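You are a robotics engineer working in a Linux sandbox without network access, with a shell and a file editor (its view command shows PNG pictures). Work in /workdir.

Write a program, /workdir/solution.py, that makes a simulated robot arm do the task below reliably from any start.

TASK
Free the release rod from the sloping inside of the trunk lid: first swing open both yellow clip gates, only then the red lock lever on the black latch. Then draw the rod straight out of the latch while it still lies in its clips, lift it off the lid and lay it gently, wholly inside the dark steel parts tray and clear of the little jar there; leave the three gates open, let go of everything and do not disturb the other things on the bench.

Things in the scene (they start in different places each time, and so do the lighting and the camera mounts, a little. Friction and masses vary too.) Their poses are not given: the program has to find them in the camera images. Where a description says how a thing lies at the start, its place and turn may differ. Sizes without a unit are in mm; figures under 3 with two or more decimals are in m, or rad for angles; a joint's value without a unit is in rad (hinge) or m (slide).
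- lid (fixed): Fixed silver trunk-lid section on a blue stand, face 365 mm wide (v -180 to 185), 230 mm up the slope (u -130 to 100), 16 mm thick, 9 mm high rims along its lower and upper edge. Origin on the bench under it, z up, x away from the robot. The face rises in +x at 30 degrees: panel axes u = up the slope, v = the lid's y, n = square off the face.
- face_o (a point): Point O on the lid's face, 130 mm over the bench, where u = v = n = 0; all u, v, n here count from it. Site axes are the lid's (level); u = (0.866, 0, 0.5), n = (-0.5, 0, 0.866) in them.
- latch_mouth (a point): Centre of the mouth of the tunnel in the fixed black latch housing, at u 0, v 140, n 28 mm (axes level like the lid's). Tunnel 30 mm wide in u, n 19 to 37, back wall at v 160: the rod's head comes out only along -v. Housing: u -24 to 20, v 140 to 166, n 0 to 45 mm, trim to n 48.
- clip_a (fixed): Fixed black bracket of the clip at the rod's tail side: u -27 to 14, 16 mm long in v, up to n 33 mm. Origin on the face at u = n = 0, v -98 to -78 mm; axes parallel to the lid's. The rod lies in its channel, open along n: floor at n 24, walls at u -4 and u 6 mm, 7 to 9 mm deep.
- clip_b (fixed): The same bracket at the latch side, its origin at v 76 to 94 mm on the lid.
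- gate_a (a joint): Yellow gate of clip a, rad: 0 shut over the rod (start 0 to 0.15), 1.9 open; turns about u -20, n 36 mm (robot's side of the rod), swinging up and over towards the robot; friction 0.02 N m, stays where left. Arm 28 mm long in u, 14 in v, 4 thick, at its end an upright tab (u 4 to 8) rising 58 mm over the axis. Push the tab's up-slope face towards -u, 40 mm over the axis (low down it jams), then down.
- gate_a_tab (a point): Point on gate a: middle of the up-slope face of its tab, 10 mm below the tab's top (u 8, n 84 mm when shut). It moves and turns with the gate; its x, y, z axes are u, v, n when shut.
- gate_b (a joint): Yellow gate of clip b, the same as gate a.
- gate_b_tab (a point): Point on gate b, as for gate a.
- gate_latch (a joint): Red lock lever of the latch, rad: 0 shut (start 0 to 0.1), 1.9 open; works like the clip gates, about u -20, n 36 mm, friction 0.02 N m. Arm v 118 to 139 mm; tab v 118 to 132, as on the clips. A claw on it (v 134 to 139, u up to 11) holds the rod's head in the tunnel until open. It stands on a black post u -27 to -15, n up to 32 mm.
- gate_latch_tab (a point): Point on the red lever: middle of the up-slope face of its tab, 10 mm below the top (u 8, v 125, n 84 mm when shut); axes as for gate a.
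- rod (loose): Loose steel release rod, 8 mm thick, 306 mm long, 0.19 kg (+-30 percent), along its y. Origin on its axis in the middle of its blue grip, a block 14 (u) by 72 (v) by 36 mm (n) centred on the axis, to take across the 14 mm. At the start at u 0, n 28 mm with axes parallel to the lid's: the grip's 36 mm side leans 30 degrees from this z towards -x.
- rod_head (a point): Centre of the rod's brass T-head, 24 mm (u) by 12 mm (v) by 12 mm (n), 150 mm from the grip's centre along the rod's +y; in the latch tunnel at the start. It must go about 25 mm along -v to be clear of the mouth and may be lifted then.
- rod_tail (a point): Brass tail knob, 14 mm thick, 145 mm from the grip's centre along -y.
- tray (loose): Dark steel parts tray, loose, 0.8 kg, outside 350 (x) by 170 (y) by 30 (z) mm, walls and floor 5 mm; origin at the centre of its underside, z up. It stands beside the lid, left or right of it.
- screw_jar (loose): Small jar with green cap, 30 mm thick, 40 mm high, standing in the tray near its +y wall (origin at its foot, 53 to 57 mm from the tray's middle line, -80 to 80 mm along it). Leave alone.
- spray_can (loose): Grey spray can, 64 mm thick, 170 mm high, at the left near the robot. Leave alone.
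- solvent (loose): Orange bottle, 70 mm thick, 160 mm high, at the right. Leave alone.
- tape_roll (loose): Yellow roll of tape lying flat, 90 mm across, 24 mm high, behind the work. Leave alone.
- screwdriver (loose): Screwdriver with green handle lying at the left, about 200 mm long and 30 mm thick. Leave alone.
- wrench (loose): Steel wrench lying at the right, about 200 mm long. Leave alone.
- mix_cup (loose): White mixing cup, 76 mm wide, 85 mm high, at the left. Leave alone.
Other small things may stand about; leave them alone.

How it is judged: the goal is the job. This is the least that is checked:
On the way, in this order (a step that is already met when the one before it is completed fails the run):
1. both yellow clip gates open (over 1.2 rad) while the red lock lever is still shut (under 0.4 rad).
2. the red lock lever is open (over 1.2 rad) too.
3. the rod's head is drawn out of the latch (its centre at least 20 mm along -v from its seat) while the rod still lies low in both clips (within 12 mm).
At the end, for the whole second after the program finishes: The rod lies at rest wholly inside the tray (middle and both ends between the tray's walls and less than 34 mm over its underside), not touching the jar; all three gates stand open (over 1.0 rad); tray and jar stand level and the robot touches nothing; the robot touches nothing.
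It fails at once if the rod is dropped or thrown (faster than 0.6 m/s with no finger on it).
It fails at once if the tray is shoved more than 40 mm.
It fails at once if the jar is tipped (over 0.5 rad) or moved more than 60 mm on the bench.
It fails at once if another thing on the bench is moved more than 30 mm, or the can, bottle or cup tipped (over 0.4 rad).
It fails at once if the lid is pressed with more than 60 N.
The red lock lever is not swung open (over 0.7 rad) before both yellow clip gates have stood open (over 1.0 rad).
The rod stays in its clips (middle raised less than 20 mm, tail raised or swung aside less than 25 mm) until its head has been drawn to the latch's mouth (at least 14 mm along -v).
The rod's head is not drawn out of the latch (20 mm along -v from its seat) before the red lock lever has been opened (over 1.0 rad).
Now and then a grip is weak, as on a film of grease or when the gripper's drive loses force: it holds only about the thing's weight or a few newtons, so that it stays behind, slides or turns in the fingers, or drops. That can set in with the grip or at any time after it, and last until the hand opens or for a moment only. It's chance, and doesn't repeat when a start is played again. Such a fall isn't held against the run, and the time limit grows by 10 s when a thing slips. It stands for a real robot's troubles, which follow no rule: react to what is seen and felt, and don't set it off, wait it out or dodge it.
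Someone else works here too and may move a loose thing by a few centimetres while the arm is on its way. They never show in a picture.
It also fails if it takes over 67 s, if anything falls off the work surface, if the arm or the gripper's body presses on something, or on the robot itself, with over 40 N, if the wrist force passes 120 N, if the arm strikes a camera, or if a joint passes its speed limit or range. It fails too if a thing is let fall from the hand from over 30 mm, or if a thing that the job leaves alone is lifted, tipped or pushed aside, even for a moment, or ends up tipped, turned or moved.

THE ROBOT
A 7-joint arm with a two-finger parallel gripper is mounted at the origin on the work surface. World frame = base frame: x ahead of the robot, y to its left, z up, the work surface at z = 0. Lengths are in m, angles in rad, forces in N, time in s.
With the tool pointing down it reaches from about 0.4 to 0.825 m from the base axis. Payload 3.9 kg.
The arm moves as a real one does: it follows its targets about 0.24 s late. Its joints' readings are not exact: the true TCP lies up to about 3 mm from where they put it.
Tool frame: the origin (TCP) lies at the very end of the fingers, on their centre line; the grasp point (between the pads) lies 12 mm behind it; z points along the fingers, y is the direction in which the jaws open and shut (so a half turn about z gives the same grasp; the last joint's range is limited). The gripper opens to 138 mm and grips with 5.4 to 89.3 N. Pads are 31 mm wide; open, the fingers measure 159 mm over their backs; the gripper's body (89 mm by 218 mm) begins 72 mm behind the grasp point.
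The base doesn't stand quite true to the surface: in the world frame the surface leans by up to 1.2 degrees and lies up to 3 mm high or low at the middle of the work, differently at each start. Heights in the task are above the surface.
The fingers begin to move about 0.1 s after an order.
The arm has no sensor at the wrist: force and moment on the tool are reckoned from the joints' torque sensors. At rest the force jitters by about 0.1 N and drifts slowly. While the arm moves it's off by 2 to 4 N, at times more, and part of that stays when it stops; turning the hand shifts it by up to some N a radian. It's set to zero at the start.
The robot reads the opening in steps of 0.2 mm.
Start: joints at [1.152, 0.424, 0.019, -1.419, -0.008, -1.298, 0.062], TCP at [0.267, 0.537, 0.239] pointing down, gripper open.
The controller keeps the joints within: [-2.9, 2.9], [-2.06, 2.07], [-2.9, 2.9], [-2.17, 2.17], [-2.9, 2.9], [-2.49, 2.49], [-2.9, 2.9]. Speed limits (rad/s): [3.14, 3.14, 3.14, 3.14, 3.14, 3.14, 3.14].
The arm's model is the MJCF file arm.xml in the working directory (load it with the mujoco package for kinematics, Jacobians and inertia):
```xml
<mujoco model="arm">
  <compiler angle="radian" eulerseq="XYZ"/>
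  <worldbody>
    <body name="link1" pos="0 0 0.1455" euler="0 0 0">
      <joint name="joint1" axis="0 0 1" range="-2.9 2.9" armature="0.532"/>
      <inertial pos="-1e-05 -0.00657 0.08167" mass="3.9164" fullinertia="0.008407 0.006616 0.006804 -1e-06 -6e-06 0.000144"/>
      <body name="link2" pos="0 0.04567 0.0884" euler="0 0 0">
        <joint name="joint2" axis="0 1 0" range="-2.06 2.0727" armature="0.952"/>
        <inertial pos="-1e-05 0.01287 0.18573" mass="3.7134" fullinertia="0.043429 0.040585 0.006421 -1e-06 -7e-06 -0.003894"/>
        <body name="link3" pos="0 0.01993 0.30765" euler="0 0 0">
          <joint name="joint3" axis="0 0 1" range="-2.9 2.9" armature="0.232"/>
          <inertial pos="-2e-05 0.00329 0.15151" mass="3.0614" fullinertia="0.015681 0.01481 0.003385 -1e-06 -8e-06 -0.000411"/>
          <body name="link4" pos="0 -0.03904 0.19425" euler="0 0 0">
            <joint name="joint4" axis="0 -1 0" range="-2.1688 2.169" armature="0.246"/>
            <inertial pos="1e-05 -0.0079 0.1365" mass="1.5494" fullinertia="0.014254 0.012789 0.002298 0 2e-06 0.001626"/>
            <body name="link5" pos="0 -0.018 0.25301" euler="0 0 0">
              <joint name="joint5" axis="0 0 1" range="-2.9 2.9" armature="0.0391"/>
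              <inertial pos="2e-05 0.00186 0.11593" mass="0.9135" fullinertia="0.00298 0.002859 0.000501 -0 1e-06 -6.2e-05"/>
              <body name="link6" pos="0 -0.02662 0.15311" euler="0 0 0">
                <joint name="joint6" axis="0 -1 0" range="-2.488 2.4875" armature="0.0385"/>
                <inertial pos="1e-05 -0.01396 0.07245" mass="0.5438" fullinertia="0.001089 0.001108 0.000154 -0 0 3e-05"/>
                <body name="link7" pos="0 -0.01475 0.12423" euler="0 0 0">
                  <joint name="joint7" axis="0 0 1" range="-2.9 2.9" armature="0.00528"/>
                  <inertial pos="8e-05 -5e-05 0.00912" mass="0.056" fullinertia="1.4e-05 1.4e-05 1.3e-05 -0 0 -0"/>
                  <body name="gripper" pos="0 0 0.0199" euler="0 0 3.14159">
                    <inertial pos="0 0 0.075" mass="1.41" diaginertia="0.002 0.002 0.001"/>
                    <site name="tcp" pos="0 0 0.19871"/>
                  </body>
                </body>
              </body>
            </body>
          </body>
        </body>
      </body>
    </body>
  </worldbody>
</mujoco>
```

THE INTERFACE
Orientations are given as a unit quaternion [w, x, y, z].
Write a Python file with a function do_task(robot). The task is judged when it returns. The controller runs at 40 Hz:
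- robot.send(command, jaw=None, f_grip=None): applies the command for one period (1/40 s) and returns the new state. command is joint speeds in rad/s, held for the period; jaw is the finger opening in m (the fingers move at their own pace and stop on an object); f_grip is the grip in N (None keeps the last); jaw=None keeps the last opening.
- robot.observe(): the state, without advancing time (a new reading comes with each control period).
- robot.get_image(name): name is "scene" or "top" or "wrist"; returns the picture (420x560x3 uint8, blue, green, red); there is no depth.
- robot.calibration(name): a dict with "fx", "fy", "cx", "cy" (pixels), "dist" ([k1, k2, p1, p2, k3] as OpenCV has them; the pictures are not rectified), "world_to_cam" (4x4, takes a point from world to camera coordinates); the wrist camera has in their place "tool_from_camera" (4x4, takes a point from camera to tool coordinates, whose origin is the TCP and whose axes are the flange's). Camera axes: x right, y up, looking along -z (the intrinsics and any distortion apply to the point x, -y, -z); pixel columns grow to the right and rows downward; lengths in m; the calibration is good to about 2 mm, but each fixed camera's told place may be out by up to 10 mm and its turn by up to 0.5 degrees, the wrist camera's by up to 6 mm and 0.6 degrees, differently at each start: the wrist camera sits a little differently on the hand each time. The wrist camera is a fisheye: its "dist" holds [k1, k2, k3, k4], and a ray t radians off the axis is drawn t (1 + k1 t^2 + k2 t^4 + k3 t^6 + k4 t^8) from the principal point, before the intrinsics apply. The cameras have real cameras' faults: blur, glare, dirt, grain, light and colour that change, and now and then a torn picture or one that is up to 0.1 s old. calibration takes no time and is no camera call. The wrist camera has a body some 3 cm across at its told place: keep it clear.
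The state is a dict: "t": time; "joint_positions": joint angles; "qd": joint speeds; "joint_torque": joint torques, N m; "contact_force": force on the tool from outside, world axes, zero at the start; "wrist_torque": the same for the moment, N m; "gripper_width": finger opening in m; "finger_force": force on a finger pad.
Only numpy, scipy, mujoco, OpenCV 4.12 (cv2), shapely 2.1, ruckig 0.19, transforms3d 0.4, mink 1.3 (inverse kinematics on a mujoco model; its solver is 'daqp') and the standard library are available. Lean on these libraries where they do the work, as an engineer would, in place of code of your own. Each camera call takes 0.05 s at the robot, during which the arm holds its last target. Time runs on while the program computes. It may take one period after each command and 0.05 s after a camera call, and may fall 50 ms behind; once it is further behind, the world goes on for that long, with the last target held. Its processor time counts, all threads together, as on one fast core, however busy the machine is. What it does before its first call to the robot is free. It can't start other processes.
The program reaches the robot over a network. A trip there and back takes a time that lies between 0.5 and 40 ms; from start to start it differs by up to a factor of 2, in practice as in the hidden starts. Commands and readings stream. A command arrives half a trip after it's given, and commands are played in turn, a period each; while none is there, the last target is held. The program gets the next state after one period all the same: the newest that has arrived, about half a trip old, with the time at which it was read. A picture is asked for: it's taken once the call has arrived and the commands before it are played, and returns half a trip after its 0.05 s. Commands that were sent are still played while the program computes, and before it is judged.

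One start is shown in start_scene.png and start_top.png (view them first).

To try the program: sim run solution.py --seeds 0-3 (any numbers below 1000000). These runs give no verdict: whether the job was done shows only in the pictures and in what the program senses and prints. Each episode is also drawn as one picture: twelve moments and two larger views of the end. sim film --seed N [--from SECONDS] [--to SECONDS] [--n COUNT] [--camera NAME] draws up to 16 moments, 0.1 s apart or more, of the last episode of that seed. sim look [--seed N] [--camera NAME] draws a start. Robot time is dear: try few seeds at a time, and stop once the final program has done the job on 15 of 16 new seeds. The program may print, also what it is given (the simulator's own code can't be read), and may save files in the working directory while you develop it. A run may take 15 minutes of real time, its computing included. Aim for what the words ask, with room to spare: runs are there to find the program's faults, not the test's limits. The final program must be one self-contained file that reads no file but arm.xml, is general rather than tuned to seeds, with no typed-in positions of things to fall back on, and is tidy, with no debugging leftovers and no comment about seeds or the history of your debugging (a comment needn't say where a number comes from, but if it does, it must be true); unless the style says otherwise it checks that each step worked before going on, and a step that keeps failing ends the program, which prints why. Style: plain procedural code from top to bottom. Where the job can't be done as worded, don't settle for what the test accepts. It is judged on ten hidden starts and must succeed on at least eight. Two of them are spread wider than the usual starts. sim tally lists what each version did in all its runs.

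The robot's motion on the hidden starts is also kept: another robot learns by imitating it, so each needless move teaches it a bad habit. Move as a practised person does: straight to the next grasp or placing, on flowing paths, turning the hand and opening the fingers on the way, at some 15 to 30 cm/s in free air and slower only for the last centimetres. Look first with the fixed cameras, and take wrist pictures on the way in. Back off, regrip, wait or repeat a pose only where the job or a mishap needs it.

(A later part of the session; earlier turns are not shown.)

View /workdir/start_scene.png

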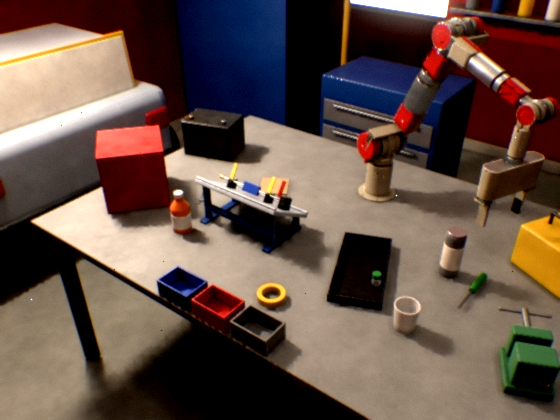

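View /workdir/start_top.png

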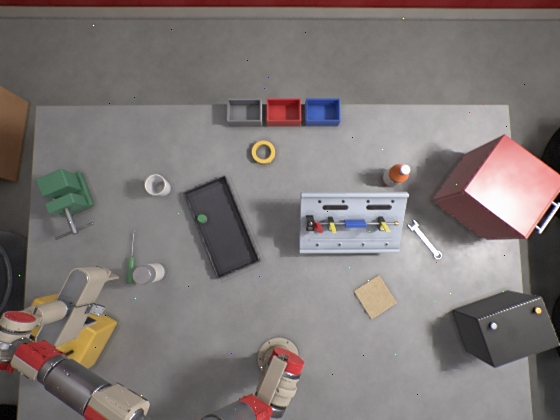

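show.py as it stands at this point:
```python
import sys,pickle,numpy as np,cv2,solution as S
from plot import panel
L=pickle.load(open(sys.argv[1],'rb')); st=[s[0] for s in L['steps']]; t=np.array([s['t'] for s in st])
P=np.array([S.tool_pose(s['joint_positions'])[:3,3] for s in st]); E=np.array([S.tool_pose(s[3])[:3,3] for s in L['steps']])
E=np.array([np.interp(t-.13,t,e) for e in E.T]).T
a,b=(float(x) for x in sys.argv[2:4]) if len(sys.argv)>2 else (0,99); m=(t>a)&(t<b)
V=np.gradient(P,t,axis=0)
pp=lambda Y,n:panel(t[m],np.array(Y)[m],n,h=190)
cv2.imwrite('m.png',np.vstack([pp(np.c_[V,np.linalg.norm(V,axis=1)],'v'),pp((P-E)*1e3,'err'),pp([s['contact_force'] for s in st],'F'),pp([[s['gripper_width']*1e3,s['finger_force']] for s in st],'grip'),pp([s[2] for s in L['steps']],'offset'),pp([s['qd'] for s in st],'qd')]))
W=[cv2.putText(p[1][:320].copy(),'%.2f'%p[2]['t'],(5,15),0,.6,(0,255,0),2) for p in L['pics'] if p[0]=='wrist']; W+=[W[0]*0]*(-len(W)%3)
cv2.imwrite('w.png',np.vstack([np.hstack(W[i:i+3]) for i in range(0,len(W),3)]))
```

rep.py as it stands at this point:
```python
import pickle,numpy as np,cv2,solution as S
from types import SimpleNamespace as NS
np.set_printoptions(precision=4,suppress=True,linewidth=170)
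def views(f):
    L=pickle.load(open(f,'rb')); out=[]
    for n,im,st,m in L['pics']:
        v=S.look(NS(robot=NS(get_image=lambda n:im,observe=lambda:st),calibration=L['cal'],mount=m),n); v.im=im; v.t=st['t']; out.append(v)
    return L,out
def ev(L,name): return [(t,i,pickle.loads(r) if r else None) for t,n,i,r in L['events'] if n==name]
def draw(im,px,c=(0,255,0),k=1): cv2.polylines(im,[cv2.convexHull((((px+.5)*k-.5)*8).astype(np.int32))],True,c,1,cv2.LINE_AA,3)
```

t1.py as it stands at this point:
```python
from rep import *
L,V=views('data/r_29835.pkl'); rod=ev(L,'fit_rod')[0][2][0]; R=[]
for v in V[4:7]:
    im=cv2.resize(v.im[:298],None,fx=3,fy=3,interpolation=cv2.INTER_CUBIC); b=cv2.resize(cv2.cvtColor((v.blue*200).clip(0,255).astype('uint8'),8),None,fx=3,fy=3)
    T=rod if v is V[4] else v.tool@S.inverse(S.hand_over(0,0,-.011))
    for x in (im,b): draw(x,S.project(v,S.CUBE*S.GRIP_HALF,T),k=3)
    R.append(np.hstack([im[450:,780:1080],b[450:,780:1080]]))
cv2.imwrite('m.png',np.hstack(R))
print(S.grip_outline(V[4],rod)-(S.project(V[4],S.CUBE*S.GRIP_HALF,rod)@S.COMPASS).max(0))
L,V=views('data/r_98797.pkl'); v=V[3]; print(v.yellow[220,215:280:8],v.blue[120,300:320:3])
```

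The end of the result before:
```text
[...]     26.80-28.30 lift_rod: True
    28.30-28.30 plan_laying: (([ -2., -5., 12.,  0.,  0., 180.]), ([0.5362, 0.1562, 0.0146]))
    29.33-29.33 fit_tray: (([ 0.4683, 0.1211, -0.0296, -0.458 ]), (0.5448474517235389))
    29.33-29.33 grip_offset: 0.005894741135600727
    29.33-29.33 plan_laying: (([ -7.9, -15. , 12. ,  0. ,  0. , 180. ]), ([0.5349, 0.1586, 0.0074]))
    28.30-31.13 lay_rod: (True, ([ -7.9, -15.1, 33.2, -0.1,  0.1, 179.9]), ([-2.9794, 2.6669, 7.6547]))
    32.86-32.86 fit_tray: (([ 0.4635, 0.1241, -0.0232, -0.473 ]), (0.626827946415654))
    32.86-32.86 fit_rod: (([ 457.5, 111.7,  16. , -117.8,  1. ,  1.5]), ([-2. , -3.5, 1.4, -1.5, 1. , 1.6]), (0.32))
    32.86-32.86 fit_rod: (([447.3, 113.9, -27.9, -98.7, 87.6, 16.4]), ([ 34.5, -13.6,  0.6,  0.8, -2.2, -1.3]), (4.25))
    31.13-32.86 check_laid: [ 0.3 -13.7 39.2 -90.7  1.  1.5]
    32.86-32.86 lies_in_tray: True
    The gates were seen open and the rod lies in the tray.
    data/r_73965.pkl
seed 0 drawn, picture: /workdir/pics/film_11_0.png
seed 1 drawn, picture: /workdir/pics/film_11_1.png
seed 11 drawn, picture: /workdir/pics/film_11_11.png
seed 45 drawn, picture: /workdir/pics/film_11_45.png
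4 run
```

```bash
cd /workdir; python - <<'E'
import pickle,cv2,numpy as np
def g(f,ts):
    L=pickle.load(open(f'data/r_{f}.pkl','rb')); return [cv2.putText(min(L['pics'],key=lambda p:abs(p[2]['t']-t))[1][:320].copy(),f'{f} {t}',(5,15),0,.6,(0,255,0),2) for t in ts]
W=g(98797,[6.9,10.53])+g(57111,[10.2,13.4,16.31])+g(92477,[15.15,19.78,23.28,28.81])+g(73965,[16.22,19.98,23.85])
cv2.imwrite('w0.png',np.vstack([np.hstack(W[i:i+3]) for i in range(0,len(W),3)]))
E
python show.py data/r_92477.pkl 9 24
```

View /workdir/w0.png

View /workdir/m.png

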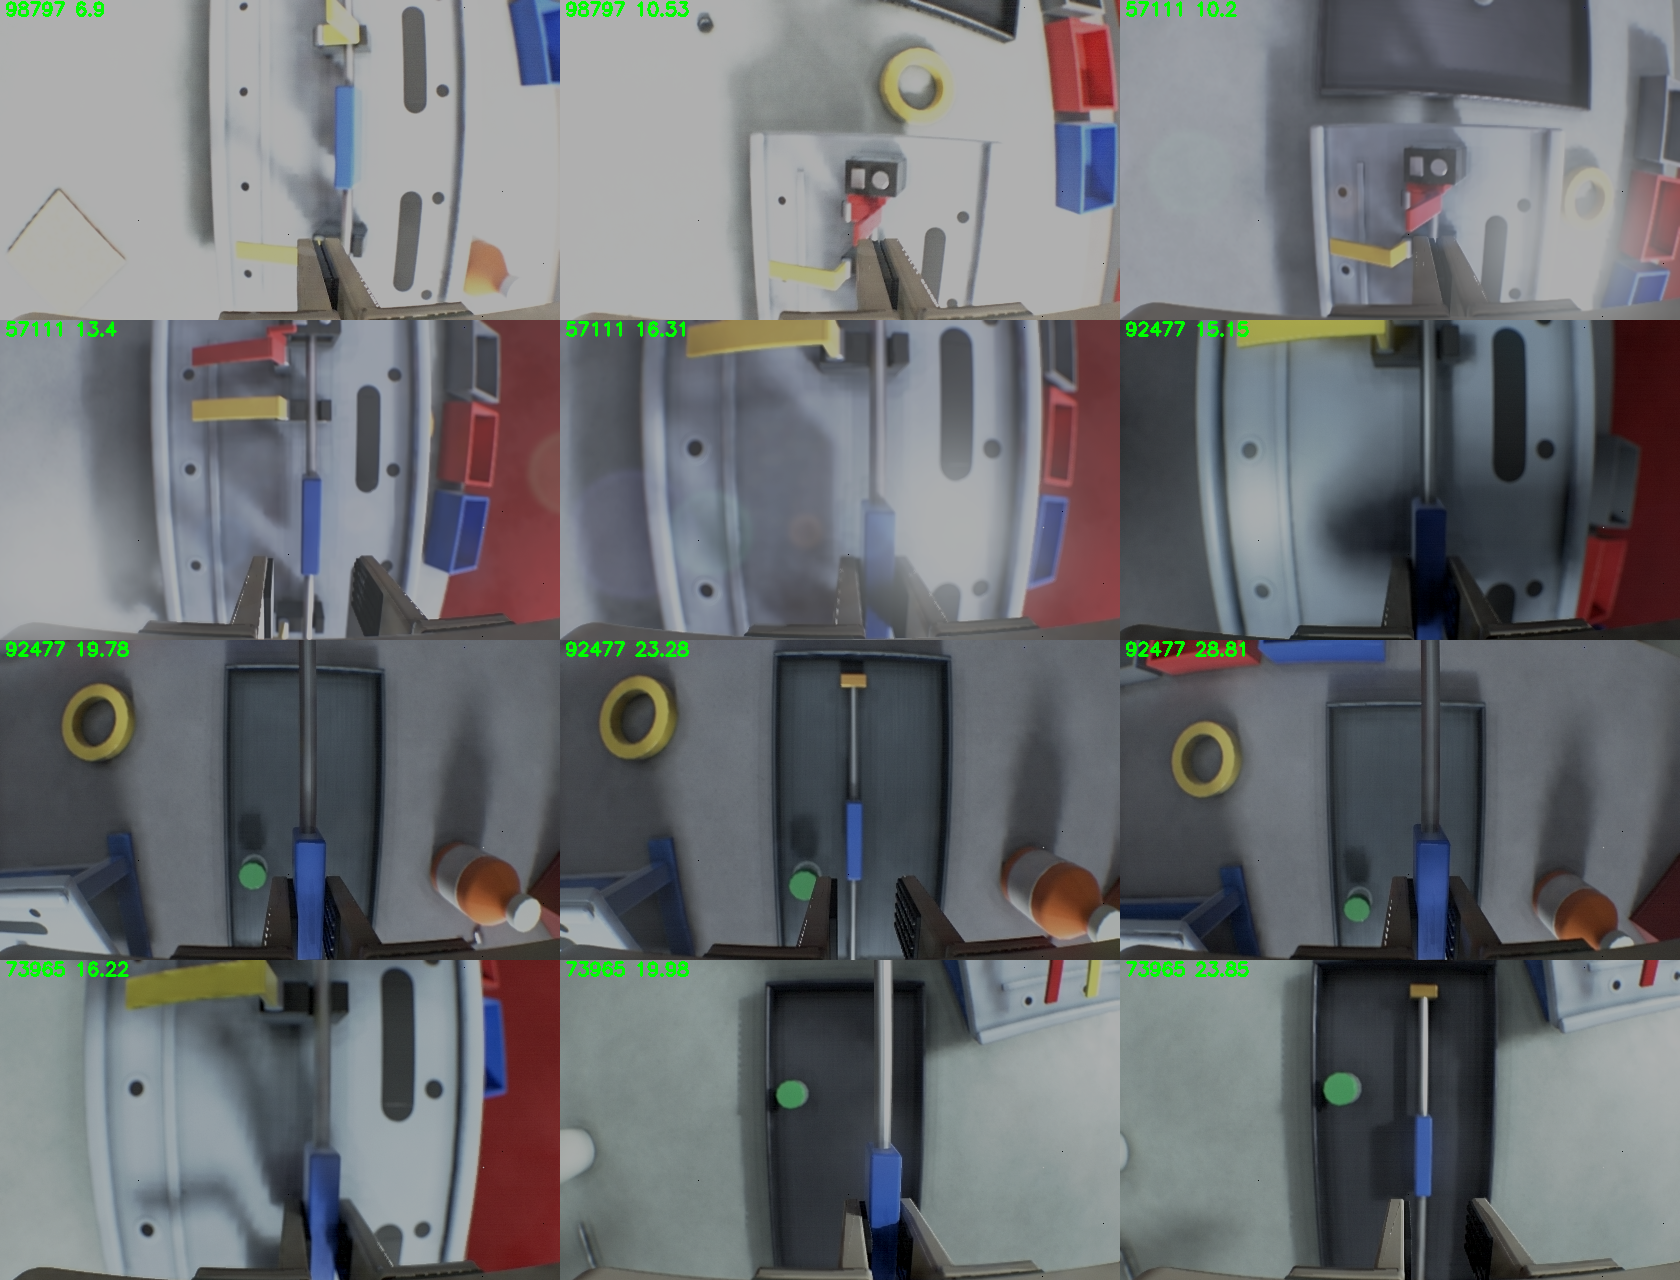

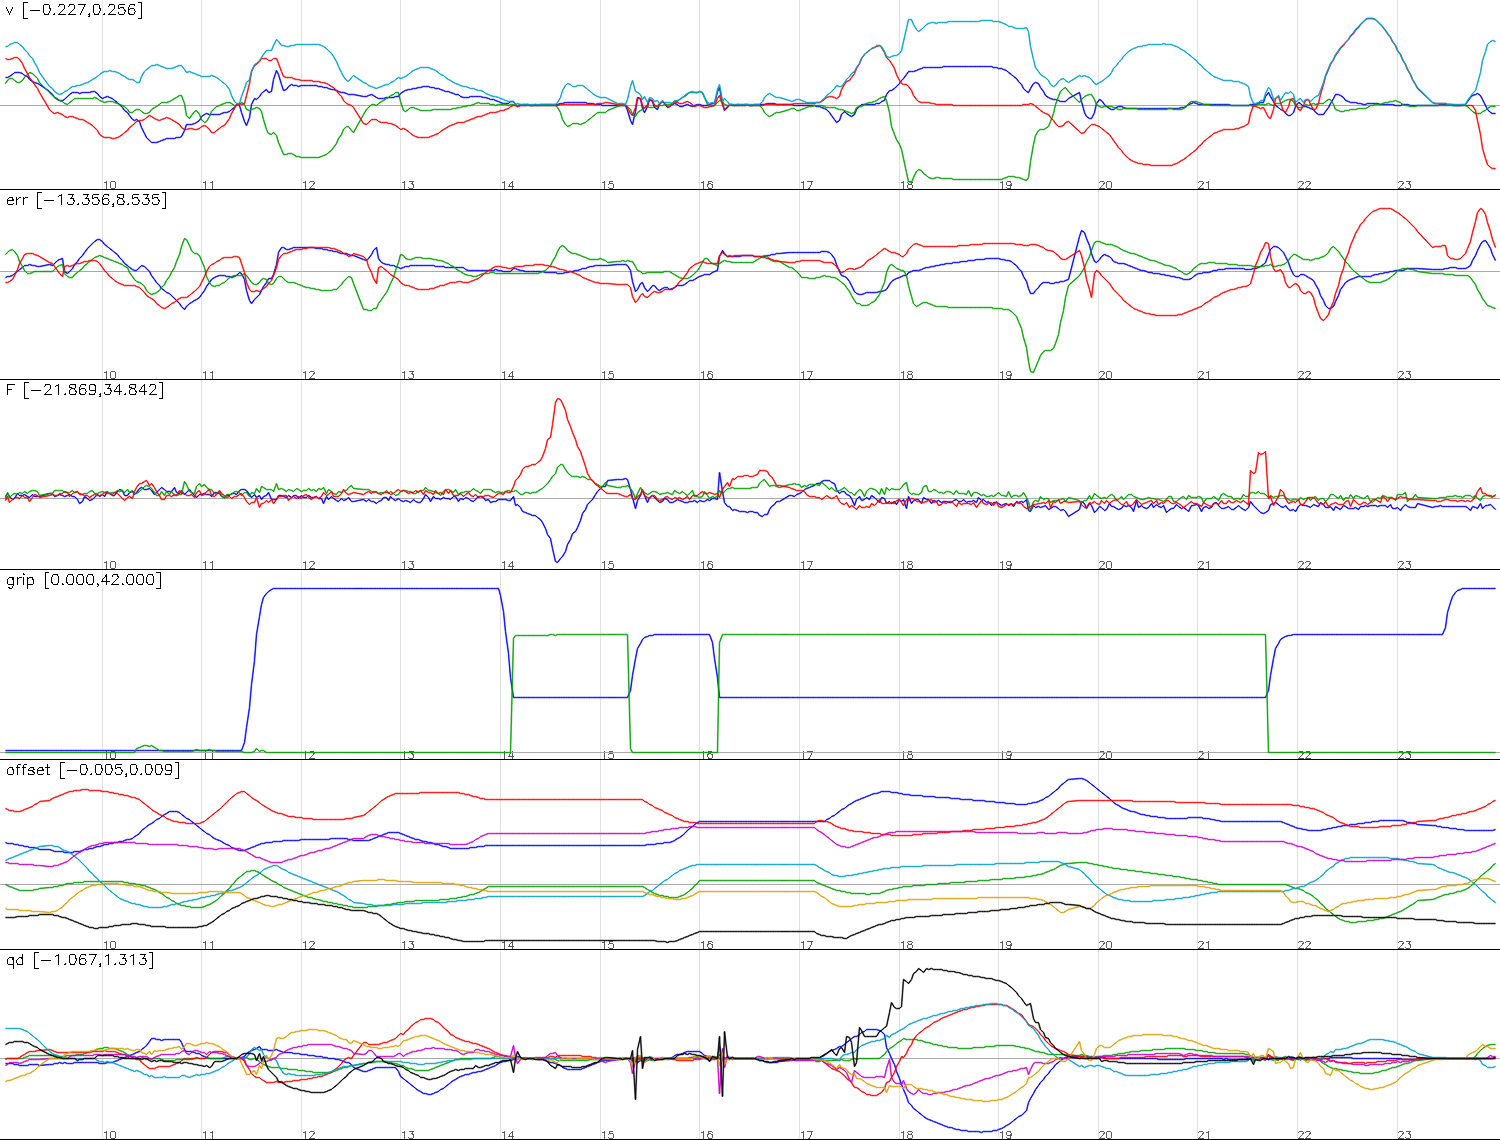

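```bash
cd /workdir; cat > t1.py <<'E'
from rep import *
R=[]
for f,z in ((92477,0),(73965,-.006),(29835,-.004)):
    L,V=views(f'data/r_{f}.pkl')
    for t,i,r in ev(L,'fit_tray'):
        v=V[i]
        if not v.fisheye: continue
        fit=r[0].copy()
        if len(R)>5 and f!=29835: continue
        im=(v.im[:298]/np.percentile(v.im[:298,150:400],97)*255).clip(0,255).astype('uint8'); im=cv2.resize(im,None,fx=2,fy=2,interpolation=cv2.INTER_CUBIC)
        for sx in (-1,1):
            for p in S.project(v,np.r_[np.linspace([-.175,sx*.085,.03],[.175,sx*.085,.03],14),np.linspace([sx*.175,-.085,.03],[sx*.175,.085,.03],8)],S.tray_frame(fit)): cv2.circle(im,tuple(((p+.5)*2-.5).round().astype(int)),1,(0,0,255),-1)
        R.append(im[:,330:830])
R+=[R[0]*0]*(-len(R)%4)
cv2.imwrite('m.png',np.vstack([np.hstack(R[i:i+4]) for i in range(0,len(R),4)]))
E
python t1.py
```

View /workdir/m.png

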